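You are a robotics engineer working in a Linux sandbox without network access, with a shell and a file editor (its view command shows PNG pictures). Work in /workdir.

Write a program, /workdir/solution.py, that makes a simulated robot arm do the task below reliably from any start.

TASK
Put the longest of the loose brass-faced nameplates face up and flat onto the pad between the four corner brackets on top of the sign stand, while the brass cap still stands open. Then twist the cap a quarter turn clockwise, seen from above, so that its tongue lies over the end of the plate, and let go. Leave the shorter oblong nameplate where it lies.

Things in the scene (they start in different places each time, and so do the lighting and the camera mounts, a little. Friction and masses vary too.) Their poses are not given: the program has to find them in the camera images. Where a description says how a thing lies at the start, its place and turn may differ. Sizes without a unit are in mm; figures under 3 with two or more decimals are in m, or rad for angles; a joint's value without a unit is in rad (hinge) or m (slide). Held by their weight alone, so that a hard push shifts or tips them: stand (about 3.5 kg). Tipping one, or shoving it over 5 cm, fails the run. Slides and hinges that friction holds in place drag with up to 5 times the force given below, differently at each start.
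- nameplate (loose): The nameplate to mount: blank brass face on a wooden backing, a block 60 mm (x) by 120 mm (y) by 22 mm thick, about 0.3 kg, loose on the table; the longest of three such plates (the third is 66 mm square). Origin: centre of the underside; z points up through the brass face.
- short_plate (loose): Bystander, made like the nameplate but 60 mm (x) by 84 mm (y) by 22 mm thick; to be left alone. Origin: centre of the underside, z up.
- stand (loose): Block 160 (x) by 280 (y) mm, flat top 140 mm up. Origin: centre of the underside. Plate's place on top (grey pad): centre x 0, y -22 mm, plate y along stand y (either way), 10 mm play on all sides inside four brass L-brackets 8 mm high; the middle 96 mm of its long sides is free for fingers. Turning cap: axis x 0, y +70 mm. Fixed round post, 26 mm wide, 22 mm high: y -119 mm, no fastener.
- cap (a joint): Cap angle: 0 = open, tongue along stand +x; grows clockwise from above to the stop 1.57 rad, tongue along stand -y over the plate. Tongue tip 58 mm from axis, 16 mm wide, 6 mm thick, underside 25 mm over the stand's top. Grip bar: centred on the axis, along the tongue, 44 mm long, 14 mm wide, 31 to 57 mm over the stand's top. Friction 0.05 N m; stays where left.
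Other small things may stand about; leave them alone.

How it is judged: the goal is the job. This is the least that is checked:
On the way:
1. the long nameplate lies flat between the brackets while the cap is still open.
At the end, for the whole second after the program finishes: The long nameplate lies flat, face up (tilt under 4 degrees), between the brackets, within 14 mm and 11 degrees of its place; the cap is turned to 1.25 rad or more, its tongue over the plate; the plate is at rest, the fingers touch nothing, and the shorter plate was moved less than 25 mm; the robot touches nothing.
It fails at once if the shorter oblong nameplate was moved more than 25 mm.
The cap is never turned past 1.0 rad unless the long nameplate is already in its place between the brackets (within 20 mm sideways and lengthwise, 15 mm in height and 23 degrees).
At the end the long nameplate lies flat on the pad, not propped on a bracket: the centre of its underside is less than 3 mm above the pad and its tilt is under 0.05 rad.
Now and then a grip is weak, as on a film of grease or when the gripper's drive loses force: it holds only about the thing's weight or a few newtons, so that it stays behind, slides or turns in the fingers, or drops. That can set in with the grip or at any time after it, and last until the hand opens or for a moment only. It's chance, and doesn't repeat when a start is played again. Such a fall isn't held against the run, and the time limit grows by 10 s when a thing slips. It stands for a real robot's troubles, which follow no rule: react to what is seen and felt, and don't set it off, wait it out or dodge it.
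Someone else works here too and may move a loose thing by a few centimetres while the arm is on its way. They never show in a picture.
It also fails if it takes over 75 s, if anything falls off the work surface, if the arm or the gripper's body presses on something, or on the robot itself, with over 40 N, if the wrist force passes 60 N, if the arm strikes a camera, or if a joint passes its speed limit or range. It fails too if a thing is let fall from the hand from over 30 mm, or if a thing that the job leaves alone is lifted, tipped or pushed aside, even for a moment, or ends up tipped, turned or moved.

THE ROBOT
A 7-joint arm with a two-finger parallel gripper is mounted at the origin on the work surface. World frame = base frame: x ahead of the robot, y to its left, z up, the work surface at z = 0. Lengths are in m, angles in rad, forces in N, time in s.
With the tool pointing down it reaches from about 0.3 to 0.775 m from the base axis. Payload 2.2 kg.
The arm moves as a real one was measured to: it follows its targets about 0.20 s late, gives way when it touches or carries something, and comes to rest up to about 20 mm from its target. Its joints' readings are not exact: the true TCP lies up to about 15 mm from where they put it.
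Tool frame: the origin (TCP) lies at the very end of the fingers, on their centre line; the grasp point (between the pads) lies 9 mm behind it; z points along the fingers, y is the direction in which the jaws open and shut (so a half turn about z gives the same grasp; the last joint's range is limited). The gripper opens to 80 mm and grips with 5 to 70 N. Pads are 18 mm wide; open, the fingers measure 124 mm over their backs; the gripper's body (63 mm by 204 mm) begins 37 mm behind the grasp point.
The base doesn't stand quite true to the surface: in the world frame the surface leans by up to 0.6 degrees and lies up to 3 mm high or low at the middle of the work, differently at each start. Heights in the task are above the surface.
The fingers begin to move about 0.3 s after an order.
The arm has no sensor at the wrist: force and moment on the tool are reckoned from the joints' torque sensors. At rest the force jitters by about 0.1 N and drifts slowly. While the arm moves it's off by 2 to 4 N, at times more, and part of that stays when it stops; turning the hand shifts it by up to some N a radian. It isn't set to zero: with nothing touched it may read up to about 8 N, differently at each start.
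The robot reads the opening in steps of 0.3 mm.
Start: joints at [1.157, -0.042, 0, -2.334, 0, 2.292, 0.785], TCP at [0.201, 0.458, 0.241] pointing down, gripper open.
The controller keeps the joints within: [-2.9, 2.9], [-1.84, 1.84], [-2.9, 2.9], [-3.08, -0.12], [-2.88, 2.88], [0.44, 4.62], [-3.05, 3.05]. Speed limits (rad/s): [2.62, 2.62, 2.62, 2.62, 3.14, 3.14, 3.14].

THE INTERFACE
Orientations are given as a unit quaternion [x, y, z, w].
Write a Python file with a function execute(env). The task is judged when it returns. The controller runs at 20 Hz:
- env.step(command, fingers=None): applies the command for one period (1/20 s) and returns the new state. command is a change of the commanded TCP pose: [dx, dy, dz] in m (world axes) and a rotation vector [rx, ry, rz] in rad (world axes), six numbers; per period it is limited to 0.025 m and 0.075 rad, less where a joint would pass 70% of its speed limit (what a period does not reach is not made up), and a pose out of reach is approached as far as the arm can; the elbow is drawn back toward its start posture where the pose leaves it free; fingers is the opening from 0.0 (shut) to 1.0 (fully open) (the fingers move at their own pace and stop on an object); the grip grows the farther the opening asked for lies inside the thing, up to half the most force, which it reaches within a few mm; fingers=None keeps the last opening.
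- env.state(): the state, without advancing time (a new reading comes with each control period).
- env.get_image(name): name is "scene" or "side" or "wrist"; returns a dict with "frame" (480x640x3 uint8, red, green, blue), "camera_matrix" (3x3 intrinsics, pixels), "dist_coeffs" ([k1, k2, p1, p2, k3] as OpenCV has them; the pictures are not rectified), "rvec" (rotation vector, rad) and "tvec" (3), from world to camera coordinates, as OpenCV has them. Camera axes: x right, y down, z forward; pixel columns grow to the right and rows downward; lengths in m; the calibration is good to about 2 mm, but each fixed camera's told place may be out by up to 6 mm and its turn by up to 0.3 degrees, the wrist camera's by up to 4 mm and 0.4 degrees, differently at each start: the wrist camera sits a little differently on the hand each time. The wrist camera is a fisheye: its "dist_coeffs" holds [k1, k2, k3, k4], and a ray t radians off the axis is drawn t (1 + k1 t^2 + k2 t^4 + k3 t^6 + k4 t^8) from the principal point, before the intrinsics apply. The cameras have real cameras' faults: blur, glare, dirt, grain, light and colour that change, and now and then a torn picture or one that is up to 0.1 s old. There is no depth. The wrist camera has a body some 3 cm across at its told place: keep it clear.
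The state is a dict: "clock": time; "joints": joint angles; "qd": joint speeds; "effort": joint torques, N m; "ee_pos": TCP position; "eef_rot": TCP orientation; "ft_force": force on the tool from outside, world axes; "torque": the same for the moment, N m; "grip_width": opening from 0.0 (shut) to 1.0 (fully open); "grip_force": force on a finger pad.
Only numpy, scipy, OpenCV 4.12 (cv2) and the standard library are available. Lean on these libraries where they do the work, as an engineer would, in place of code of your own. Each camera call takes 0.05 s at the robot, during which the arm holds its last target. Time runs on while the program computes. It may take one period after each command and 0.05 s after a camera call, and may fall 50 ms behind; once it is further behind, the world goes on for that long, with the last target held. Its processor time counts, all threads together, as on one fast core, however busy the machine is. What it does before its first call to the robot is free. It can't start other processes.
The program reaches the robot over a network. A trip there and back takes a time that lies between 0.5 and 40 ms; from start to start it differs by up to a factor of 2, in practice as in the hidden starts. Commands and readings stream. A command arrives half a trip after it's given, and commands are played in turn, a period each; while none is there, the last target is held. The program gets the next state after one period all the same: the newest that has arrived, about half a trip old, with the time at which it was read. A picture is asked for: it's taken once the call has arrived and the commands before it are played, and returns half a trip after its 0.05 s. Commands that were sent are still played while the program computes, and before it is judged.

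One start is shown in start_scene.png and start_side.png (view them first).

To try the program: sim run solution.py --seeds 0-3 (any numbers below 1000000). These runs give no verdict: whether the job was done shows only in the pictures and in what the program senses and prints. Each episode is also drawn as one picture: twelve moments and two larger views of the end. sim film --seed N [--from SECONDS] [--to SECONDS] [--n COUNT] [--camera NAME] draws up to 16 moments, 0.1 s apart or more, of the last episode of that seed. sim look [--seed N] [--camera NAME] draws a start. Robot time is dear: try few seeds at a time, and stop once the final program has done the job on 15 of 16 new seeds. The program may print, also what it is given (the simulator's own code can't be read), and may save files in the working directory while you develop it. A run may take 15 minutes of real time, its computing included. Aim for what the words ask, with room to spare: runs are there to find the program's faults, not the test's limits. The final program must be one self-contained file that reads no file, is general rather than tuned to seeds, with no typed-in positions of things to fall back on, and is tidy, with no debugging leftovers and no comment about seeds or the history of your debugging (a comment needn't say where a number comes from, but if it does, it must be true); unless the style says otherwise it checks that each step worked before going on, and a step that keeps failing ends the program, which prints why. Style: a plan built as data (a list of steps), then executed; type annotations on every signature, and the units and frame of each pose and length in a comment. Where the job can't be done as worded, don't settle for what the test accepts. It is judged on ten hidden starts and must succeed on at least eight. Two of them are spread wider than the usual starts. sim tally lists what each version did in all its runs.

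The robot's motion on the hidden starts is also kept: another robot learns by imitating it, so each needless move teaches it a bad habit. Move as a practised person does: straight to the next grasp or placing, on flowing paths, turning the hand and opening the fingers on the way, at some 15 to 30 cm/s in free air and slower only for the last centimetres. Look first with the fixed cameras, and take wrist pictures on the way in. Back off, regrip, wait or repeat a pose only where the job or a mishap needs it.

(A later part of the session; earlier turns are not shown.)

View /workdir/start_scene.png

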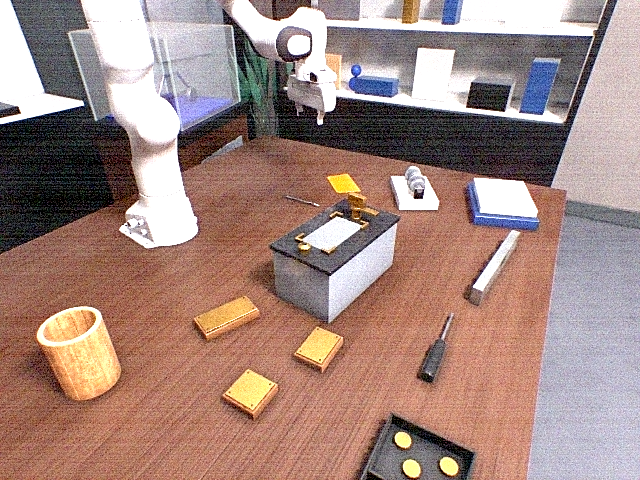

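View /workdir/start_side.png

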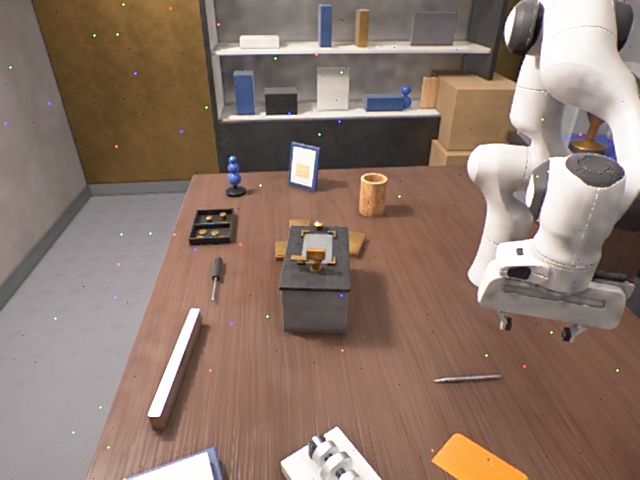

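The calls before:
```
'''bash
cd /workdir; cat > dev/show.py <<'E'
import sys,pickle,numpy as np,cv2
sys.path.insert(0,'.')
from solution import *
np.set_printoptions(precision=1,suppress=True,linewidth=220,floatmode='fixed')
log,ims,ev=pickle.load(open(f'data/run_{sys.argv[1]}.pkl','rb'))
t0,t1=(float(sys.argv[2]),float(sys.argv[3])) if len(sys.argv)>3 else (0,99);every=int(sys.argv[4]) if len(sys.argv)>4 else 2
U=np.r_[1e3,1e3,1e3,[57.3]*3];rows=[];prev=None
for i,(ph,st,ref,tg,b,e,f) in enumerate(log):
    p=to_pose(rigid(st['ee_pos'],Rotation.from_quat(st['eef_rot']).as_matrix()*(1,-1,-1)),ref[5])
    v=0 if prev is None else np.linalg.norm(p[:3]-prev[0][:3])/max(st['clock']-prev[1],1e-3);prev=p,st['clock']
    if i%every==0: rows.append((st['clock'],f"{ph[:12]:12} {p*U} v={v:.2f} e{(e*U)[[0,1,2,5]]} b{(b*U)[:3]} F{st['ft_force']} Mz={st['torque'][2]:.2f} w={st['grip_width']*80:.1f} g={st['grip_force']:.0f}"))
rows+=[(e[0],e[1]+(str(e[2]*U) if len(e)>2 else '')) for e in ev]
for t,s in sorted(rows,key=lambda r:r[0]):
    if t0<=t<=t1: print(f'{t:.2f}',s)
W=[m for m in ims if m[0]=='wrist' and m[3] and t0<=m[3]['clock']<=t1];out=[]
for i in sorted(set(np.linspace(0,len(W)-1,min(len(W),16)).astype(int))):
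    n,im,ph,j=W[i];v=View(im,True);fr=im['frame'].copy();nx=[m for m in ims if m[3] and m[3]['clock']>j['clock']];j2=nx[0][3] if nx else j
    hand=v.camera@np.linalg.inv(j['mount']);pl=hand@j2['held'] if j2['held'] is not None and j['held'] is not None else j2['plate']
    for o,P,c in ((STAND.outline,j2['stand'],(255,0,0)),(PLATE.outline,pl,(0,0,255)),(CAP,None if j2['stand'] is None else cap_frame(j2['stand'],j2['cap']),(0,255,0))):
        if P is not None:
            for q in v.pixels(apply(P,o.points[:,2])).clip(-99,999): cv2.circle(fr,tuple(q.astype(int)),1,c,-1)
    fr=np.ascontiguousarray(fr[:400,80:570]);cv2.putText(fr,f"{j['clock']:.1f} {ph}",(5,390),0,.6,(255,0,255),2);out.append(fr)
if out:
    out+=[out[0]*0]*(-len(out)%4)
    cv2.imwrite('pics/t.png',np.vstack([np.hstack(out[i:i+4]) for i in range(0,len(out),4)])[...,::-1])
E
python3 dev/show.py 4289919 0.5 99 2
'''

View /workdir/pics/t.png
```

```text
0.57 reach for th [200.0 455.4 236.9  -0.5   0.2  66.3] v=0.00 e[-0.0  0.0  0.0  0.0] b[-0.0  0.0  0.0] F[1.8 0.6 1.6] Mz=-0.05 w=80.1 g=0
0.67 reach for th [199.9 455.2 236.7  -0.5   0.2  66.3] v=0.01 e[-0.0 -0.0 -0.0  0.0] b[-0.0 -0.0 -0.0] F[2.0 0.9 1.3] Mz=-0.05 w=80.1 g=0
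0.77 reach for th [200.2 453.9 235.5  -0.7   0.3  66.2] v=0.02 e[-0.5  0.7 -0.7 -0.1] b[-0.1  0.2 -0.1] F[1.5 0.9 0.2] Mz=-0.04 w=80.1 g=0
0.87 reach for th [202.1 449.1 233.0  -1.0   0.5  66.1] v=0.07 e[-0.8  2.0 -2.4 -0.3] b[-0.3  0.6 -0.7] F[ 1.3  0.6 -0.7] Mz=-0.06 w=80.1 g=0
0.97 reach for th [207.4 437.8 230.5  -1.4   0.7  66.3] v=0.15 e[-0.1  3.0 -5.1 -0.4] b[-0.3  1.3 -1.8] F[0.7 2.5 0.1] Mz=-0.05 w=80.1 g=0
1.07 reach for th [216.7 417.7 229.2  -1.7   1.1  66.6] v=0.23 e[ 2.1  3.7 -7.0 -0.5] b[ 0.2  2.0 -3.3] F[ 1.2  0.4 -0.7] Mz=-0.04 w=80.1 g=0
1.17 reach for th [226.7 395.1 230.4  -1.8   1.2  67.0] v=0.25 e[ 5.6  3.2 -6.7 -0.7] b[ 1.5  2.5 -4.5] F[ 1.6  1.2 -0.8] Mz=-0.04 w=80.1 g=0
1.27 reach for th [235.7 370.4 232.6  -1.7   1.2  67.5] v=0.27 e[ 7.8  3.1 -4.6 -0.8] b[ 3.1  3.0 -5.2] F[2.5 1.9 0.7] Mz=-0.04 w=80.1 g=0
1.37 reach for th [244.4 342.8 234.7  -1.6   1.0  68.2] v=0.30 e[ 9.3 -0.1 -2.1 -0.7] b[ 5.0  2.7 -5.3] F[2.0 0.4 0.4] Mz=-0.02 w=80.1 g=0
1.47 reach for th [251.1 315.9 236.4  -1.2   1.0  68.8] v=0.27 e[ 9.1 -1.4  0.0 -0.7] b[ 6.6  2.3 -5.0] F[ 1.9 -0.1  0.4] Mz=-0.05 w=80.1 g=0
1.57 reach for th [256.2 291.5 237.3  -0.9   0.8  69.5] v=0.25 e[ 6.8 -1.9  1.7 -0.6] b[ 7.6  1.9 -4.6] F[0.5 0.7 1.0] Mz=-0.01 w=80.1 g=0
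1.67 reach for th [262.6 267.4 237.3  -0.6   0.6  70.2] v=0.25 e[ 4.4 -3.8  2.4 -0.4] b[ 8.1  1.3 -4.1] F[-0.6  1.7 -0.8] Mz=-0.01 w=80.1 g=0
1.77 reach for th [272.6 241.8 236.9  -0.3   0.5  70.9] v=0.27 e[ 2.4 -3.7  2.4 -0.1] b[ 8.3  0.5 -3.7] F[ 2.6 -0.6  0.5] Mz=-0.08 w=80.1 g=0
1.87 reach for th [282.6 219.6 236.7   0.0   0.4  71.5] v=0.24 e[ 0.6 -4.2  2.3 -0.2] b[ 8.3 -0.3 -3.3] F[ 1.8  0.3 -0.4] Mz=-0.06 w=80.1 g=0
1.97 reach for th [293.5 198.8 236.4   0.2   0.3  72.1] v=0.24 e[-2.0 -3.2  2.4 -0.2] b[ 7.8 -0.8 -2.9] F[2.4 0.1 0.1] Mz=-0.09 w=80.1 g=0
2.07 reach for th [306.6 175.8 235.8   0.3   0.1  72.9] v=0.28 e[-2.5 -4.5  2.2  0.0] b[ 7.2 -1.7 -2.5] F[ 2.2 -0.4 -0.1] Mz=-0.06 w=80.1 g=0
2.17 reach for th [318.5 152.9 235.1   0.4   0.2  73.3] v=0.25 e[-3.1 -3.8  1.8 -0.0] b[ 6.6 -2.3 -2.2] F[ 0.6 -0.3  0.6] Mz=-0.02 w=80.1 g=0
2.27 reach for th [328.2 131.2 234.0   0.4   0.1  73.8] v=0.24 e[-3.9 -2.6  1.2 -0.1] b[ 5.9 -2.7 -2.0] F[ 1.7 -0.1  0.8] Mz=-0.05 w=80.1 g=0
2.37 reach for th [336.5 108.2 232.8   0.3   0.1  74.5] v=0.25 e[-3.8 -2.9  0.2  0.0] b[ 5.2 -3.0 -2.1] F[ 2.0  1.2 -0.1] Mz=-0.07 w=80.1 g=0
2.47 reach for th [343.9  81.6 231.4   0.2   0.1  75.0] v=0.27 e[-3.9 -1.9 -0.9  0.2] b[ 4.5 -3.4 -2.3] F[ 2.4 -0.3 -0.1] Mz=-0.08 w=80.1 g=0
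2.57 reach for th [348.9  57.5 230.8   0.3   0.1  75.4] v=0.24 e[-4.1 -1.5 -1.6  0.0] b[ 3.8 -3.6 -2.7] F[1.0 0.2 0.6] Mz=-0.02 w=80.1 g=0
2.62    stand q=0.90[544.2 115.2   4.5   0.2  -2.0   2.0]
2.76 reach for th [353.9   9.8 229.1   0.3  -0.0  76.7] v=0.26 e[-4.4  0.4 -1.8 -0.0] b[ 3.0 -3.4 -3.1] F[1.3 0.3 1.6] Mz=-0.02 w=80.1 g=0
2.86 reach for th [353.7 -13.4 227.3   0.5   0.1  76.8] v=0.20 e[-5.0  0.2 -2.2  0.0] b[ 1.9 -3.4 -3.5] F[ 1.7 -1.8  0.3] Mz=-0.05 w=80.1 g=0
2.96 reach for th [353.9 -28.1 226.1   0.7  -0.0  77.5] v=0.15 e[-6.5  2.5 -1.5 -0.2] b[ 0.5 -2.9 -3.8] F[2.3 2.9 0.1] Mz=-0.08 w=80.1 g=0
3.06 reach for th [357.5 -50.8 221.7   1.2  -0.7  78.3] v=0.26 e[-6.9  5.9  1.1  0.3] b[-0.7 -1.9 -3.6] F[0.5 2.5 0.1] Mz=-0.03 w=80.1 g=0
3.16 reach for th [362.6 -80.0 213.9   1.6  -1.3  78.9] v=0.31 e[-6.9  6.3  3.9  0.4] b[-1.8 -1.3 -2.8] F[ 1.0 -0.8 -0.4] Mz=-0.05 w=80.1 g=0
3.26 reach for th [ 367.8 -105.7  205.4    1.3   -1.5   79.4] v=0.26 e[-8.7  6.4  6.4  0.2] b[-3.4  0.0 -1.4] F[ 1.6 -0.7 -0.2] Mz=-0.08 w=80.1 g=0
3.36 reach for th [ 374.5 -127.1  196.2    1.3   -1.5   79.9] v=0.24 e[-9.6  6.3  7.6  0.2] b[-5.3  1.1  0.1] F[ 2.1 -0.2  0.6] Mz=-0.09 w=80.1 g=0
3.46 reach for th [ 383.2 -148.4  185.7    1.8   -1.6   80.3] v=0.26 e[-8.4  6.3  7.1  0.1] b[-6.7  2.1  1.3] F[1.6 0.4 0.5] Mz=-0.05 w=80.1 g=0
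3.56 reach for th [ 392.0 -171.5  175.1    1.6   -1.4   80.6] v=0.26 e[-7.2  8.5  7.2 -0.0] b[-7.8  3.7  2.5] F[ 1.2  1.4 -0.4] Mz=-0.03 w=80.1 g=0
3.66 reach for th [ 401.1 -194.3  165.1    1.1   -1.2   81.0] v=0.27 e[-5.3  8.9  7.2 -0.2] b[-8.6  5.4  3.8] F[ 0.9  0.6 -0.4] Mz=-0.03 w=80.1 g=0
3.66    plate q=0.81[ 463.8 -394.1    0.6   -0.1   -0.2   -5.9]
3.66    plate q=0.79[ 465.7 -375.9    1.4   -0.1   -0.2   -4.9]
3.85 reach for th [ 418.1 -243.6  146.4   -0.3   -0.8   82.1] v=0.29 e[-1.1  4.0  7.8 -0.3] b[-8.8  6.3  5.3] F[ 1.0 -0.7  0.0] Mz=-0.00 w=80.1 g=0
3.95 reach for th [ 422.5 -262.1  136.1   -1.2    0.0   82.4] v=0.19 e[-1.5  2.0  6.5 -0.1] b[-9.0  6.4  6.7] F[ 1.1  2.2 -0.1] Mz=-0.03 w=80.1 g=0
4.00    plate q=0.82[ 463.7 -395.0   -0.0   -0.2   -0.3   -4.7]
4.00    plate q=0.82[ 463.5 -394.6    0.6   -0.2   -0.4   -4.7]
4.15 reach for th [ 439.9 -305.0  118.8   -1.3   -1.0   83.1] v=0.27 e[-1.2  3.8  3.4 -0.0] b[-9.2  6.6  6.9] F[ 2.0 -0.0  0.1] Mz=-0.03 w=80.1 g=0
4.25 reach for th [ 444.1 -331.1  108.8   -1.8   -1.1   83.3] v=0.26 e[1.2 2.9 3.7 0.3] b[-8.4  6.6  7.4] F[ 2.2 -1.1  0.1] Mz=-0.08 w=80.1 g=0
4.35 reach for th [ 447.1 -347.4   99.0   -1.9   -1.0   83.9] v=0.19 e[-1.7 -1.5 -0.2  0.2] b[-8.9  6.4  7.4] F[0.1 1.1 0.6] Mz=-0.03 w=80.1 g=0
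4.35    plate q=0.97[ 461.5 -394.9   -0.3   -2.4    0.1   -4.9]
4.55 reach for th [ 458.9 -381.7   73.3   -1.6   -1.4   85.0] v=0.22 e[ 0.0 -0.3 -1.3  0.4] b[-9.1  5.9  6.8] F[ 2.5 -0.6  0.2] Mz=-0.07 w=80.1 g=0
4.65 reach for th [ 459.7 -390.9   60.1   -1.3   -1.0   85.2] v=0.14 e[-2.2  0.9 -2.4  0.2] b[-9.4  6.3  6.7] F[0.2 0.2 0.2] Mz=-0.01 w=80.1 g=0
4.75 reach for th [ 461.0 -391.7   46.2   -0.5   -0.8   85.3] v=0.15 e[-2.2  0.7 -5.6  0.1] b[-10.0   6.4   6.7] F[ 2.1 -0.4 -0.3] Mz=-0.07 w=80.1 g=0
4.85 reach for th [ 462.2 -390.4   32.2    0.2   -0.6   85.5] v=0.14 e[-0.7  2.6 -8.6  0.3] b[-10.1   7.0   6.7] F[1.4 0.2 0.1] Mz=-0.06 w=80.1 g=0
4.95 reach for th [ 463.3 -389.9   20.3    0.6   -0.7   85.5] v=0.11 e[ 0.7  4.5 -6.1  0.4] b[-9.8  8.0  6.7] F[ 0.7 -0.1 -0.4] Mz=-0.03 w=80.1 g=0
5.05 reach for th [ 464.1 -390.3   11.4    0.7   -1.0   85.4] v=0.08 e[ 2.0  4.5 -7.2  0.3] b[-9.3  8.8  6.7] F[ 2.9  0.2 -0.2] Mz=-0.12 w=80.1 g=0
5.15 reach for th [ 464.5 -391.3    5.3    0.7   -1.4   85.2] v=0.05 e[ 2.7  3.7 -7.5  0.2] b[-8.7  9.4  6.7] F[ 1.5  0.1 -0.5] Mz=-0.07 w=80.1 g=0
5.25 reach for th [ 464.7 -392.2    2.9    0.8   -1.8   85.0] v=0.01 e[ 3.1  2.5 -7.2 -0.0] b[-8.2  9.7  6.7] F[-0.6  3.0  2.8] Mz=-0.10 w=80.1 g=1
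5.30 grip the plate
5.35 grip the pla [ 465.1 -392.9    3.1    1.0   -2.1   84.9] v=0.00 e[ 3.6  1.6 -4.4 -0.3] b[-7.5  9.9  6.7] F[-1.8  5.5  8.4] Mz=-0.22 w=80.1 g=4
5.45 grip the pla [ 465.1 -392.8    3.1    1.2   -2.1   85.1] v=0.00 e[ 3.6  1.5 -2.6 -0.2] b[-7.5  9.9  6.7] F[-2.9  6.7 10.4] Mz=-0.31 w=80.1 g=5
5.55 grip the pla [ 465.1 -392.5    3.1    1.3   -2.1   85.4] v=0.00 e[ 3.6  1.8 -2.0  0.1] b[-7.5  9.9  6.7] F[-2.7  6.6 10.0] Mz=-0.31 w=80.1 g=5
5.65 grip the pla [ 465.1 -392.4    3.0    1.4   -2.1   85.5] v=0.00 e[ 3.6  1.9 -1.9  0.4] b[-7.5  9.9  6.7] F[-2.7  5.9  9.2] Mz=-0.29 w=79.8 g=5
5.75 grip the pla [ 462.5 -392.5    2.7    1.4   -1.8   85.6] v=0.03 e[ 2.6  1.9 -2.1  0.5] b[-7.5  9.9  6.7] F[-4.4  5.6 10.5] Mz=-0.24 w=73.1 g=5
5.85 grip the pla [ 460.1 -393.8    2.5    1.5   -1.6   85.7] v=0.02 e[-0.4  1.3 -2.4  0.5] b[-7.5  9.9  6.7] F[-4.2  4.2  9.4] Mz=-0.18 w=63.6 g=5
5.90 set the plate down
5.95 set the plat [ 459.4 -394.5    2.4    1.5   -1.6   85.7] v=0.00 e[-2.2 -0.2 -2.5  0.6] b[-7.5  9.9  6.7] F[-3.9  5.1  8.3] Mz=-0.20 w=59.4 g=37
6.05 set the plat [ 459.4 -394.5    2.4    1.6   -1.6   85.7] v=0.00 e[-2.1 -0.1 -2.6  0.6] b[-8.2  9.9  5.9] F[-5.1  5.8  9.1] Mz=-0.19 w=59.4 g=37
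6.15 set the plat [ 459.6 -394.6    2.4    1.5   -1.6   85.7] v=0.00 e[-2.1 -0.2 -2.6  0.6] b[-8.6  9.9  5.4] F[-5.3  6.5  8.9] Mz=-0.13 w=59.4 g=36
6.25 set the plat [ 459.9 -394.8    2.4    1.3   -1.6   85.7] v=0.00 e[-1.8 -0.4 -2.6  0.6] b[-8.9  9.8  4.9] F[-4.8  4.8  7.8] Mz=-0.13 w=59.4 g=36
6.35 set the plat [ 461.3 -395.6    2.9    0.9   -1.7   85.7] v=0.03 e[-1.3 -0.6 -3.4  0.6] b[-9.0  9.7  4.4] F[ 0.2  1.4 -0.7] Mz=0.01 w=59.4 g=35
6.45 set the plat [ 464.7 -396.3    4.8    0.2   -2.1   85.8] v=0.04 e[ 1.5 -1.9 -5.3  0.7] b[-8.7  9.2  3.3] F[ 0.8  0.1 -3.0] Mz=-0.05 w=59.4 g=35
6.55 set the plat [ 468.5 -395.5    8.8   -0.1   -2.3   85.8] v=0.06 e[  4.8  -3.1 -10.6   0.7] b[-7.5  8.6  1.1] F[ 0.7  0.3 -4.2] Mz=-0.02 w=59.4 g=35
6.65 set the plat [ 472.7 -392.8   17.5   -0.5   -2.7   85.8] v=0.11 e[  8.3  -5.1 -15.6   0.6] b[-5.7  7.6 -2.2] F[ 1.2 -0.6 -3.4] Mz=-0.04 w=59.4 g=35
6.75 set the plat [ 477.1 -384.7   31.2   -0.9   -3.0   85.8] v=0.19 e[ 11.3  -8.1 -16.8   0.5] b[-3.4  5.9 -5.6] F[ 1.8 -2.2 -4.4] Mz=-0.10 w=59.4 g=35
6.85 set the plat [ 482.4 -367.1   48.6   -1.0   -3.1   85.9] v=0.27 e[ 13.5 -10.8 -16.0   0.3] b[-0.8  3.7 -8.3] F[ 1.2 -1.3 -3.9] Mz=-0.06 w=59.4 g=35
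6.95 set the plat [ 487.2 -344.0   66.1   -0.8   -3.1   86.2] v=0.30 e[ 15.8  -9.2 -11.8   0.3] b[  2.1   2.1 -10.0] F[ 1.6 -1.2 -3.8] Mz=-0.07 w=59.4 g=35
7.05 set the plat [ 490.3 -318.0   82.3   -0.5   -2.9   86.6] v=0.31 e[16.3 -6.0 -7.3  0.3] b[  5.1   1.3 -10.8] F[ 2.3 -0.2 -3.4] Mz=-0.08 w=59.4 g=35
7.15 set the plat [ 492.1 -290.2   97.6   -0.2   -2.6   86.9] v=0.32 e[15.4  0.2 -2.7  0.4] b[  7.8   2.0 -10.8] F[ 2.5  0.9 -3.6] Mz=-0.08 w=59.4 g=35
7.25 set the plat [ 493.0 -263.7  111.8    0.0   -2.4   87.2] v=0.29 e[12.9  3.4 -0.9  0.3] b[  9.9   3.0 -10.8] F[ 1.2 -0.1 -2.1] Mz=-0.04 w=59.4 g=35
7.35 set the plat [ 492.4 -240.8  124.2    0.2   -2.2   87.5] v=0.25 e[9.2 5.1 0.2 0.3] b[ 11.2   4.1 -10.6] F[ 1.6  0.0 -4.0] Mz=-0.07 w=59.4 g=35
7.45 set the plat [ 492.0 -219.2  135.9    0.3   -2.0   87.7] v=0.25 e[5.1 6.4 1.1 0.2] b[ 11.7   5.1 -10.5] F[-0.1 -0.9 -3.8] Mz=-0.01 w=59.4 g=35
7.55 set the plat [ 493.4 -195.8  148.6    0.4   -1.9   87.9] v=0.27 e[1.6 4.6 0.3 0.1] b[ 11.6   5.9 -10.4] F[ 1.6 -0.5 -4.2] Mz=-0.07 w=59.4 g=35
7.65 set the plat [ 495.4 -173.9  160.7    0.4   -1.9   88.2] v=0.25 e[-0.2  4.1  0.5  0.1] b[ 11.4   6.5 -10.3] F[ 2.9 -0.0 -2.7] Mz=-0.12 w=59.4 g=35
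7.75 set the plat [ 497.9 -152.4  171.8    0.5   -1.9   88.5] v=0.24 e[-1.7  2.8  0.3  0.0] b[ 11.0   7.0 -10.3] F[ 1.3  0.6 -4.0] Mz=-0.04 w=59.4 g=35
7.85 set the plat [ 501.2 -128.2  182.0    0.5   -1.9   88.8] v=0.28 e[-2.2  4.2  1.2  0.0] b[ 10.6   7.8 -10.0] F[ 1.2 -0.5 -2.1] Mz=-0.05 w=59.4 g=35
7.95 set the plat [ 504.9 -102.9  189.8    0.5   -2.0   89.2] v=0.26 e[-2.6  4.0  1.0  0.0] b[10.1  8.5 -9.8] F[ 2.0  0.3 -2.7] Mz=-0.09 w=59.4 g=35
8.05 set the plat [507.9 -79.1 194.3   0.4  -2.1  89.5] v=0.24 e[-3.3  4.1  1.0  0.0] b[ 9.5  9.3 -9.6] F[ 1.7 -0.7 -3.0] Mz=-0.08 w=59.4 g=35
8.05    plate q=0.82[511.2 -65.8 194.2  -1.9  -2.0 179.8]
8.05    stand q=0.83[540.0 116.9   1.1   0.2  -1.6   2.7]
8.05    stand q=0.83[540.2 116.8   1.0   0.1  -1.7   2.6]
8.24 set the plat [512.7 -30.2 196.0   0.3  -2.0  90.2] v=0.27 e[-5.5  4.0 -0.3  0.0] b[ 8.4 10.0 -9.7] F[ 1.8  1.5 -3.2] Mz=-0.07 w=59.4 g=35
8.34 set the plat [513.3 -11.2 195.9   0.3  -1.9  90.7] v=0.16 e[-7.9  3.7 -1.2  0.1] b[  6.6  10.8 -10.0] F[ 1.1 -0.6 -3.0] Mz=-0.05 w=59.4 g=35
8.39    plate q=0.82[ 515.4    8.0  195.2   -2.8   -1.9 -178.9]
8.39    stand q=0.62[539.7 118.8   1.8   0.6  -1.5   2.7]
8.39    stand q=0.62[539.7 118.5   1.8   0.5  -1.4   2.7]
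8.53 set the plat [515.3  30.7 197.2   0.1  -1.9  91.5] v=0.24 e[-10.3  -0.2  -1.3   0.1] b[  4.6  11.1 -10.3] F[ 1.4 -0.6 -3.4] Mz=-0.05 w=59.4 g=35
8.63 set the plat [517.2  55.7 197.4   0.1  -1.9  92.0] v=0.22 e[-13.3  -3.6   2.3  -0.1] b[ 1.7 10.9 -9.6] F[ 0.9  2.7 -3.3] Mz=-0.02 w=59.4 g=35
8.73 set the plat [518.4  69.6 195.1   0.0  -1.8  92.3] v=0.12 e[-14.1  -1.4   3.2   0.0] b[-1.2 10.4 -8.8] F[ 0.6  2.2 -2.7] Mz=-0.02 w=59.4 g=35
8.73    plate q=0.82[ 520.8   76.8  191.7   -3.0   -1.7 -177.5]
8.73    stand q=0.87[538.8 116.0   2.7   0.2  -1.4   2.2]
8.93 set the plat [521.1  81.1 179.7  -0.2  -0.7  92.4] v=0.10 e[-14.4  -4.3   4.1  -0.1] b[-4.1  9.5 -8.0] F[ 1.4  0.7 -4.2] Mz=-0.06 w=59.4 g=35
9.03 set the plat [523.2  81.7 173.0  -0.1  -0.3  92.4] v=0.06 e[-13.1  -8.0   3.4  -0.2] b[-6.8  7.6 -7.2] F[ 1.3  0.5 -4.0] Mz=-0.06 w=59.4 g=35
9.07    plate q=0.82[ 527.7   85.4  168.8   -2.6   -0.3 -177.6]
9.07    stand q=0.81[540.4 116.9   1.6   0.5  -2.2   2.5]
9.07    stand q=0.81[540.4 116.9   1.6   0.5  -2.2   2.5]
9.22 set the plat [529.1  82.7 168.7   0.0  -0.4  92.1] v=0.03 e[-10.6  -8.1   1.0  -0.3] b[-8.6  6.0 -7.2] F[ 0.6  0.0 -2.9] Mz=-0.01 w=59.4 g=35
9.32 set the plat [531.0  83.4 168.6   0.1  -0.5  92.1] v=0.02 e[-4.4 -6.8 -0.0 -0.3] b[-9.3  4.6 -7.4] F[ 0.2  0.5 -3.3] Mz=-0.01 w=59.4 g=35
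9.43 set the plat [532.7  84.3 168.9   0.2  -0.9  92.1] v=0.02 e[-2.5 -5.9  0.4 -0.2] b[-9.7  3.4 -7.2] F[ 0.8 -0.2 -3.5] Mz=-0.03 w=59.4 g=35
9.53 set the plat [534.1  85.4 169.1   0.2  -1.3  92.2] v=0.02 e[-0.9 -4.9  0.9 -0.2] b[-9.7  2.7 -7.2] F[ 1.1  0.1 -2.7] Mz=-0.04 w=59.4 g=35
9.62 set the plat [535.5  86.8 168.0   0.3  -1.7  92.3] v=0.03 e[ 0.6 -3.6  1.4 -0.1] b[-9.4  2.2 -7.2] F[ 1.4  0.2 -2.5] Mz=-0.05 w=59.4 g=35
9.72 set the plat [536.6  88.2 164.2   0.4  -1.9  92.4] v=0.05 e[ 1.9 -2.2  2.0 -0.1] b[-9.0  1.9 -7.2] F[ 2.1 -0.3 -2.0] Mz=-0.09 w=59.4 g=35
9.82 set the plat [537.2  89.1 157.7   0.4  -2.0  92.4] v=0.07 e[ 2.9 -1.1  2.6 -0.1] b[-8.4  1.9 -7.2] F[ 1.7  0.0 -3.1] Mz=-0.07 w=59.4 g=35
9.93 set the plat [537.1  89.5 150.4   0.5  -1.9  92.4] v=0.07 e[ 3.1 -0.5  2.4 -0.1] b[-7.8  1.8 -7.2] F[ 1.8 -0.2 -2.3] Mz=-0.07 w=59.4 g=35
10.03 set the plat [537.3  89.4 144.9   0.5  -2.0  92.4] v=0.04 e[ 2.9 -0.3  1.3 -0.1] b[-7.3  1.8 -7.2] F[0.2 0.5 3.1] Mz=0.02 w=59.4 g=35
10.03 release the plate
10.12 release the  [538.5  89.6 145.0   0.6  -2.3  92.4] v=0.01 e[ 4.0 -0.3  3.3 -0.1] b[-7.0  1.8 -7.2] F[0.8 0.4 1.7] Mz=0.01 w=59.4 g=35
10.22 release the  [538.6  89.7 145.2   0.5  -2.3  92.4] v=0.00 e[ 4.4 -0.2  6.0 -0.1] b[-7.0  1.8 -7.2] F[ 0.8 -0.1  1.0] Mz=-0.01 w=59.4 g=35
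10.32 release the  [538.6  89.7 145.3   0.5  -2.3  92.5] v=0.00 e[ 4.5 -0.1  5.0 -0.0] b[-7.0  1.8 -7.2] F[0.9 0.0 0.1] Mz=-0.04 w=59.4 g=35
10.43 release the  [538.6  89.7 145.3   0.4  -2.4  92.5] v=0.00 e[ 4.5 -0.1  2.7 -0.0] b[-7.0  1.8 -7.2] F[ 1.1  0.0 -0.2] Mz=-0.04 w=62.1 g=0
10.47 reach for the cap
10.53 reach for th [538.6  89.8 145.3   0.4  -2.4  92.5] v=0.00 e[ 4.6 -0.1  1.3 -0.0] b[-7.0  1.8 -7.2] F[ 0.8  0.3 -0.1] Mz=-0.04 w=71.1 g=0
10.62 reach for th [538.7  89.8 145.2   0.4  -2.4  92.5] v=0.00 e[ 4.6 -0.0  1.3  0.0] b[-5.6  1.8 -6.9] F[ 0.9  0.4 -0.3] Mz=-0.03 w=78.6 g=0
10.72 reach for th [538.7  89.8 145.2   0.3  -2.4  92.5] v=0.00 e[ 4.6 -0.0  1.3  0.0] b[-4.7  1.8 -6.6] F[ 1.1  0.1 -0.5] Mz=-0.04 w=79.8 g=0
10.82 reach for th [538.7  89.8 145.4   0.3  -2.4  92.5] v=0.00 e[ 4.6 -0.0  1.2  0.0] b[-4.0  1.7 -6.4] F[ 0.7  0.3 -0.1] Mz=-0.03 w=80.1 g=0
10.93 reach for th [539.2  89.8 146.7   0.3  -2.6  92.6] v=0.02 e[ 4.8 -0.0  1.0  0.0] b[-3.2  1.7 -6.3] F[0.6 0.7 0.2] Mz=-0.02 w=80.1 g=0
11.03 reach for th [540.5  90.0 151.6   0.3  -3.0  92.5] v=0.06 e[5.7 0.1 0.6 0.1] b[-2.1  1.8 -6.2] F[ 2.0 -0.5 -1.0] Mz=-0.09 w=80.1 g=0
11.12 reach for th [541.1  90.1 159.9   0.2  -3.3  92.0] v=0.09 e[ 7.0 -0.0 -0.4  0.1] b[-0.7  1.8 -6.3] F[ 2.0  0.6 -0.7] Mz=-0.06 w=80.1 g=0
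11.22 reach for th [540.0  90.9 170.6   0.0  -3.4  90.4] v=0.11 e[ 6.6 -0.5 -1.3 -0.1] b[ 0.5  1.7 -6.6] F[ 0.7 -0.9 -0.5] Mz=-0.02 w=80.1 g=0
11.22    stand q=0.81[538.1 116.7   2.8   0.3  -1.4   2.3]
11.22    stand q=0.81[538.1 116.7   2.8   0.3  -1.4   2.3]
11.22    cap 0.11631463099448269
11.22    plate q=0.82[ 540.8   92.5  141.0   -0.7   -2.0 -177.6]
11.22    plate q=0.82[ 540.8   92.5  141.0   -0.7   -2.0 -177.7]
11.43 reach for th [536.1  99.2 193.4  -0.1  -3.4  83.3] v=0.12 e[ 3.2 -0.8  0.2 -0.8] b[ 1.2  1.5 -6.7] F[ 1.5  0.6 -0.5] Mz=-0.08 w=80.1 g=0
11.53 reach for th [534.0 104.0 199.9  -0.1  -3.4  80.0] v=0.07 e[1.5 0.0 1.6 1.2] b[ 1.4  1.5 -6.3] F[ 1.7 -0.7  0.2] Mz=-0.05 w=80.1 g=0
11.57    stand q=0.78[538.0 113.9   4.3  -1.2  -1.4   0.6]
11.57    stand q=0.78[538.0 113.9   4.3  -1.2  -1.4   0.6]
11.57    cap 0.12692023225937976
11.57    plate q=0.95[ 539.7   93.0  142.0   -1.5   -2.2 -179.9]
11.72 reach for th [531.6 117.6 209.3  -0.2  -2.8  67.5] v=0.09 e[-0.6  0.1  1.9  1.9] b[ 1.1  1.6 -5.8] F[ 1.0 -0.3 -0.7] Mz=-0.10 w=77.8 g=0
11.82 reach for th [531.4 125.6 213.6  -0.2  -2.7  62.9] v=0.08 e[-1.8  0.6  0.4  6.7] b[ 0.7  1.8 -5.8] F[ 1.2  0.2 -0.2] Mz=-0.02 w=69.3 g=0
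11.92 reach for th [531.1 131.0 216.4  -0.2  -2.5  57.1] v=0.06 e[-2.0  1.2 -0.0  8.3] b[ 0.3  2.0 -5.8] F[ 2.0 -0.2 -0.4] Mz=-0.04 w=59.4 g=0
11.92    stand q=0.83[539.6 115.6   3.5  -0.4  -2.0   2.3]
11.92    stand q=0.40[538.8 142.9   3.9   0.2  -2.0   1.9]
11.92    cap 0.17993339293459415
11.92    plate q=0.82[ 540.3   89.7  140.4   -1.3   -2.3 -177.0]
11.92    plate q=0.82[ 540.3   89.8  140.4   -1.2   -2.3 -177.0]
12.11 reach for th [530.7 146.7 223.8  -0.3  -2.2  44.0] v=0.10 e[-2.9  1.3  1.1  8.4] b[-0.3  2.2 -5.7] F[3.0 0.4 0.4] Mz=-0.11 w=44.9 g=0
12.21 reach for th [530.2 152.9 226.1  -0.3  -2.2  39.3] v=0.06 e[-3.3  1.3  1.5 11.8] b[-1.0  2.5 -5.4] F[ 0.9 -0.4  0.1] Mz=-0.01 w=44.2 g=0
12.26    stand q=0.95[539.7 115.1   3.5  -0.8  -2.1   2.0]
12.26    cap 0.19264320824399503
12.26    plate q=0.82[ 539.2   88.9  139.9   -1.3   -2.3 -177.3]
12.26    plate q=0.82[ 539.2   89.1  140.0   -1.3   -2.3 -177.3]
12.40 reach for th [528.6 164.8 229.4  -0.3  -2.2  25.6] v=0.07 e[-3.5  1.1  2.0 11.4] b[-1.7  2.7 -4.9] F[ 1.8 -1.6  0.6] Mz=-0.13 w=43.9 g=0
12.50 reach for th [527.5 171.6 230.6  -0.3  -2.2  20.9] v=0.06 e[-3.8  0.0  3.0 12.9] b[-2.5  2.8 -4.2] F[ 1.6  0.1 -0.2] Mz=-0.01 w=43.9 g=0
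12.60 reach for th [526.9 175.7 230.2  -0.3  -2.2  15.1] v=0.04 e[-4.2  0.1  3.1 13.4] b[-3.4  2.7 -3.6] F[ 2.0 -1.5  1.0] Mz=-0.04 w=43.9 g=0
12.60    stand q=0.94[539.5 115.1   2.6  -0.9  -2.3   1.9]
12.60    cap 0.1976045566397098
12.60    plate q=0.97[ 538.5   88.0  138.7   -1.8   -2.8 -176.9]
12.80 reach for th [524.3 182.8 219.8  -0.6  -1.3   1.5] v=0.07 e[-5.8 -1.5  2.8  8.4] b[-4.5  2.4 -3.0] F[ 1.1 -0.6  0.8] Mz=-0.07 w=43.9 g=0
12.90 reach for th [524.0 184.2 214.8  -0.8  -0.9  -2.8] v=0.04 e[-6.8 -2.3  2.3  7.1] b[-6.0  1.8 -2.5] F[ 1.6 -0.5 -0.9] Mz=-0.03 w=43.9 g=0
12.95    stand q=0.94[539.0 116.6   3.3  -0.7  -2.3   2.0]
12.95    cap 0.25069482526930204
12.95    plate q=0.97[ 537.8   89.7  140.6   -1.1   -2.8 -177.1]
13.10 reach for th [526.9 184.8 209.9  -1.0  -1.1  -8.0] v=0.03 e[-5.9 -2.4  1.6  3.5] b[-7.1  1.4 -2.3] F[ 1.6 -0.4  0.2] Mz=-0.00 w=43.9 g=0
13.20 reach for th [527.8 185.1 208.9  -1.0  -1.2  -8.8] v=0.01 e[-2.8 -2.3  0.8  0.5] b[-7.6  0.9 -2.2] F[ 1.9 -0.9  0.4] Mz=0.00 w=43.9 g=0
13.30 reach for th [528.6 185.4 208.7  -0.9  -1.4 -10.0] v=0.01 e[-1.9 -2.2  0.8 -0.1] b[-7.9  0.4 -2.2] F[ 1.2 -0.6 -0.2] Mz=-0.00 w=43.9 g=0
13.40 reach for th [529.6 186.3 208.0  -0.8  -1.7 -11.1] v=0.02 e[-0.9 -1.9  1.0 -0.5] b[-8.0  0.1 -2.2] F[ 1.8 -1.0  0.3] Mz=-0.01 w=43.9 g=0
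13.50 reach for th [530.8 187.6 205.0  -0.8  -1.9 -11.9] v=0.04 e[ 0.4 -1.1  1.8 -0.6] b[-7.8  0.0 -2.2] F[ 2.1 -0.7  1.1] Mz=0.01 w=43.9 g=0
13.60 reach for th [531.8 188.8 199.4  -0.8  -2.0 -12.2] v=0.06 e[ 1.7 -0.2  2.6 -0.4] b[-7.4  0.1 -2.2] F[ 2.4 -1.3 -0.7] Mz=-0.01 w=43.9 g=0
13.70 reach for th [532.7 189.4 193.1  -0.8  -2.0 -12.4] v=0.06 e[ 2.7  0.6  2.8 -0.2] b[-6.8  0.2 -2.2] F[ 2.5 -0.9  0.9] Mz=0.00 w=43.9 g=0
13.80 reach for th [533.1 189.6 187.8  -0.8  -2.0 -12.5] v=0.05 e[ 3.4  0.9  2.1 -0.2] b[-6.1  0.4 -2.2] F[ 1.1 -0.4  1.5] Mz=0.01 w=43.9 g=0
13.85 turn the cap
13.90 turn the cap [533.2 189.5 184.4  -0.8  -1.9 -12.5] v=0.03 e[ 3.7  0.9  1.3 -0.2] b[-5.4  0.6 -2.2] F[ 1.2 -0.5 -0.1] Mz=0.00 w=43.9 g=0
14.00 turn the cap [533.1 189.4 183.0  -0.8  -2.0 -12.5] v=0.01 e[ 3.6  0.8  1.1 -0.2] b[-5.4  0.6 -2.2] F[ 1.9 -0.4  0.7] Mz=0.02 w=43.9 g=0
14.10 turn the cap [533.0 189.5 182.7  -0.8  -2.0 -12.5] v=0.00 e[ 3.5  0.7  1.4 -0.2] b[-5.4  0.6 -2.2] F[1.6 0.0 0.6] Mz=0.03 w=43.9 g=0
14.20 turn the cap [533.0 189.6 182.7  -0.8  -2.1 -12.5] v=0.00 e[ 3.5  0.8  1.5 -0.1] b[-5.4  0.6 -2.2] F[1.7 0.2 0.4] Mz=0.03 w=43.9 g=0
14.30 turn the cap [533.1 189.6 182.8  -0.8  -2.1 -12.5] v=0.00 e[ 3.5  0.9  1.5 -0.1] b[-5.4  0.6 -2.2] F[ 1.7 -0.1  0.5] Mz=0.03 w=37.2 g=0
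14.40 turn the cap [533.1 189.6 182.8  -0.8  -2.1 -12.5] v=0.00 e[ 3.6  0.9  1.5 -0.1] b[-5.4  0.6 -2.2] F[ 1.7 -0.3  0.3] Mz=0.02 w=27.7 g=0
14.50 turn the cap [533.1 188.1 182.5  -0.9  -2.1 -12.5] v=0.03 e[ 3.6  0.9  1.5 -0.1] b[-5.4  0.6 -2.2] F[-1.1 -3.2  2.7] Mz=0.04 w=17.7 g=2
14.60 turn the cap [533.1 186.6 182.4  -1.0  -2.1 -12.6] v=0.00 e[ 3.7 -2.2  1.1 -0.2] b[-5.4  0.6 -2.2] F[-1.8 -1.8  1.8] Mz=0.06 w=14.2 g=33
14.70 turn the cap [533.1 186.7 182.4  -1.0  -2.1 -12.6] v=0.00 e[ 3.6 -2.0  1.1 -0.2] b[-5.4  0.6 -2.2] F[-1.6 -2.1  2.2] Mz=0.07 w=14.2 g=33
14.80 turn the cap [533.1 186.7 182.4  -1.0  -2.1 -12.6] v=0.00 e[ 3.6 -2.0  1.1 -0.2] b[-5.4  0.6 -2.2] F[-1.6 -2.2  2.1] Mz=0.07 w=14.2 g=33
14.90 turn the cap [533.1 186.6 182.4  -1.0  -2.1 -12.6] v=0.00 e[ 3.6 -2.1  1.1 -0.1] b[-5.4  0.6 -2.2] F[-2.1 -2.0  1.8] Mz=0.10 w=14.2 g=33
15.00 turn the cap [533.1 186.6 182.4  -1.1  -2.1 -13.3] v=0.00 e[ 3.6 -2.1  1.1 -0.2] b[-5.4  0.6 -2.2] F[-2.2 -2.6  2.1] Mz=0.13 w=14.2 g=33
15.10 turn the cap [533.2 186.5 182.4  -1.1  -2.1 -15.2] v=0.00 e[ 3.6 -2.1  1.1 -0.4] b[-5.4  0.6 -2.2] F[-2.6 -4.3  3.9] Mz=0.12 w=14.2 g=33
15.20 turn the cap [533.1 186.3 182.4  -1.2  -2.1 -18.6] v=0.00 e[ 3.6 -2.3  1.1 -0.8] b[-5.4  0.6 -2.2] F[-2.5 -3.8  5.7] Mz=0.15 w=14.2 g=33
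15.30 turn the cap [533.0 186.0 182.4  -1.3  -2.2 -23.2] v=0.00 e[ 3.6 -2.6  1.1 -1.0] b[-5.4  0.6 -2.2] F[-2.7 -3.4  4.0] Mz=0.17 w=14.2 g=33
15.40 turn the cap [532.9 185.6 182.4  -1.4  -2.2 -28.7] v=0.00 e[ 3.5 -2.8  1.1 -0.9] b[-5.4  0.6 -2.2] F[-2.4 -4.6  4.0] Mz=0.16 w=14.2 g=33
15.50 turn the cap [532.7 185.3 182.4  -1.5  -2.2 -34.5] v=0.00 e[ 3.3 -3.1  1.1 -0.5] b[-5.4  0.6 -2.2] F[-2.6 -3.2  4.1] Mz=0.20 w=14.2 g=33
15.60 turn the cap [532.5 185.0 182.4  -1.6  -2.2 -40.4] v=0.00 e[ 3.1 -3.3  1.2 -0.1] b[-5.4  0.6 -2.2] F[-4.2 -2.8  5.9] Mz=0.17 w=14.2 g=33
15.70 turn the cap [532.2 184.6 182.4  -1.7  -2.3 -46.6] v=0.00 e[ 2.9 -3.5  1.2  0.1] b[-5.4  0.6 -2.2] F[-2.2 -4.7  4.4] Mz=0.21 w=14.2 g=33
15.80 turn the cap [531.9 184.4 182.4  -1.9  -2.3 -52.8] v=0.00 e[ 2.6 -3.7  1.2  0.2] b[-5.4  0.6 -2.2] F[-3.6 -4.7  6.9] Mz=0.18 w=14.2 g=33
15.90 turn the cap [531.6 184.2 182.5  -2.0  -2.3 -59.0] v=0.00 e[ 2.3 -3.7  1.2  0.3] b[-5.4  0.6 -2.2] F[-5.3 -4.7  5.4] Mz=0.14 w=14.0 g=34
16.00 turn the cap [531.2 184.0 182.5  -2.1  -2.3 -65.3] v=0.00 e[ 2.0 -3.8  1.2  0.3] b[-5.4  0.6 -2.2] F[-3.6 -4.4  3.6] Mz=0.19 w=14.0 g=34
16.10 turn the cap [530.9 183.9 182.5  -2.2  -2.3 -71.4] v=0.00 e[ 1.6 -3.8  1.2  0.4] b[-5.4  0.6 -2.2] F[-4.6 -4.7  5.8] Mz=0.16 w=14.0 g=34
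16.20 turn the cap [530.7 183.8 182.5  -2.2  -2.3 -76.8] v=0.00 e[ 1.4 -3.7  1.2  0.6] b[-5.4  0.6 -2.2] F[-4.7 -3.7  5.7] Mz=0.18 w=13.7 g=34
16.30 turn the cap [530.5 183.8 182.5  -2.2  -2.2 -81.2] v=0.00 e[ 1.3 -3.5  1.2  1.0] b[-5.4  0.6 -2.2] F[-4.8 -4.0  5.9] Mz=0.17 w=13.7 g=34
16.40 turn the cap [530.3 183.7 182.5  -2.2  -2.2 -84.1] v=0.00 e[ 1.2 -3.2  1.2  1.3] b[-5.4  0.6 -2.2] F[-5.1 -4.3  5.8] Mz=0.16 w=13.7 g=34
16.50 turn the cap [530.2 183.7 182.5  -2.2  -2.2 -85.8] v=0.00 e[ 1.1 -3.0  1.2  1.5] b[-5.4  0.6 -2.2] F[-5.4 -3.6  5.4] Mz=0.15 w=13.7 g=34
16.50 let go and check
16.60 let go and c [530.1 183.7 182.5  -2.2  -2.2 -86.7] v=0.00 e[ 1.1 -2.8  1.2  1.3] b[-5.4  0.6 -2.2] F[-5.7 -2.9  4.0] Mz=0.13 w=13.7 g=34
16.70 let go and c [530.1 183.7 182.5  -2.2  -2.2 -87.3] v=0.00 e[ 1.2 -2.6  1.2  0.9] b[-5.4  0.6 -2.2] F[-5.7 -3.3  4.8] Mz=0.13 w=13.7 g=34
16.80 let go and c [530.1 183.7 182.5  -2.2  -2.2 -87.6] v=0.00 e[ 1.3 -2.4  1.2  0.5] b[-5.4  0.6 -2.2] F[-6.2 -3.6  4.2] Mz=0.12 w=13.7 g=34
16.90 let go and c [530.1 183.7 182.4  -2.2  -2.2 -87.8] v=0.00 e[ 1.3 -2.3  1.2  0.4] b[-5.4  0.6 -2.2] F[-0.4 -1.0 -0.1] Mz=0.01 w=16.7 g=0
17.00 let go and c [530.1 183.7 182.4  -2.2  -2.2 -88.0] v=0.00 e[ 1.3 -2.3  1.2  0.1] b[-5.4  0.6 -2.2] F[-0.1 -0.3  0.2] Mz=0.00 w=25.4 g=0
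17.10 let go and c [530.1 183.7 182.4  -2.2  -2.2 -88.1] v=0.00 e[ 1.3 -2.3  1.2 -0.1] b[-5.1 -0.1 -1.9] F[ 0.6 -0.8  0.2] Mz=0.03 w=35.2 g=0
17.20 let go and c [530.1 183.7 182.4  -2.2  -2.2 -88.2] v=0.00 e[ 1.3 -2.3  1.2 -0.2] b[-4.8 -0.5 -1.6] F[ 0.9 -0.2  0.6] Mz=0.04 w=42.7 g=0
17.30 let go and c [530.2 183.8 182.5  -2.2  -2.2 -88.2] v=0.00 e[ 1.4 -2.2  1.1 -0.2] b[-4.6 -0.9 -1.4] F[ 0.8 -0.5  0.8] Mz=0.04 w=43.9 g=0
17.40 let go and c [530.2 184.4 182.6  -2.0  -2.2 -88.3] v=0.01 e[ 1.4 -1.9  0.3 -0.2] b[-4.3 -1.2 -1.4] F[-0.3 -0.1  0.6] Mz=-0.00 w=43.9 g=0
17.50 let go and c [531.1 185.6 184.9  -1.8  -2.4 -88.4] v=0.04 e[ 1.7 -1.1 -2.0 -0.3] b[-4.0 -1.4 -1.9] F[ 1.0 -1.4 -1.2] Mz=0.06 w=43.9 g=0
17.60 let go and c [533.3 187.1 192.4  -1.5  -2.9 -88.4] v=0.09 e[ 3.5  0.4 -4.5 -0.4] b[-3.3 -1.2 -3.0] F[ 1.3 -1.9 -0.6] Mz=0.06 w=43.9 g=0
17.70 let go and c [534.6 187.9 205.6  -1.2  -3.1 -88.5] v=0.15 e[ 5.3  1.6 -6.0 -0.5] b[-2.2 -0.7 -4.2] F[ 1.3 -0.2 -1.1] Mz=0.05 w=43.9 g=0
17.80 let go and c [534.9 188.1 222.3  -1.0  -3.2 -88.7] v=0.17 e[ 6.1  2.1 -5.5 -0.6] b[-1.0 -0.3 -5.2] F[ 1.3 -1.2  1.0] Mz=0.06 w=43.9 g=0
17.90 let go and c [534.0 187.9 237.6  -0.8  -3.2 -88.8] v=0.14 e[ 5.8  2.1 -3.0 -0.7] b[ 0.1  0.1 -5.6] F[ 1.4 -2.4  1.0] Mz=0.06 w=43.9 g=0
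17.90    stand q=0.93[538.5 116.6   3.1  -0.2  -2.2   2.2]
17.90    cap 1.5535466021174644
17.90    plate q=0.96[ 539.1   93.5  141.9   -1.3   -3.8 -177.8]
```

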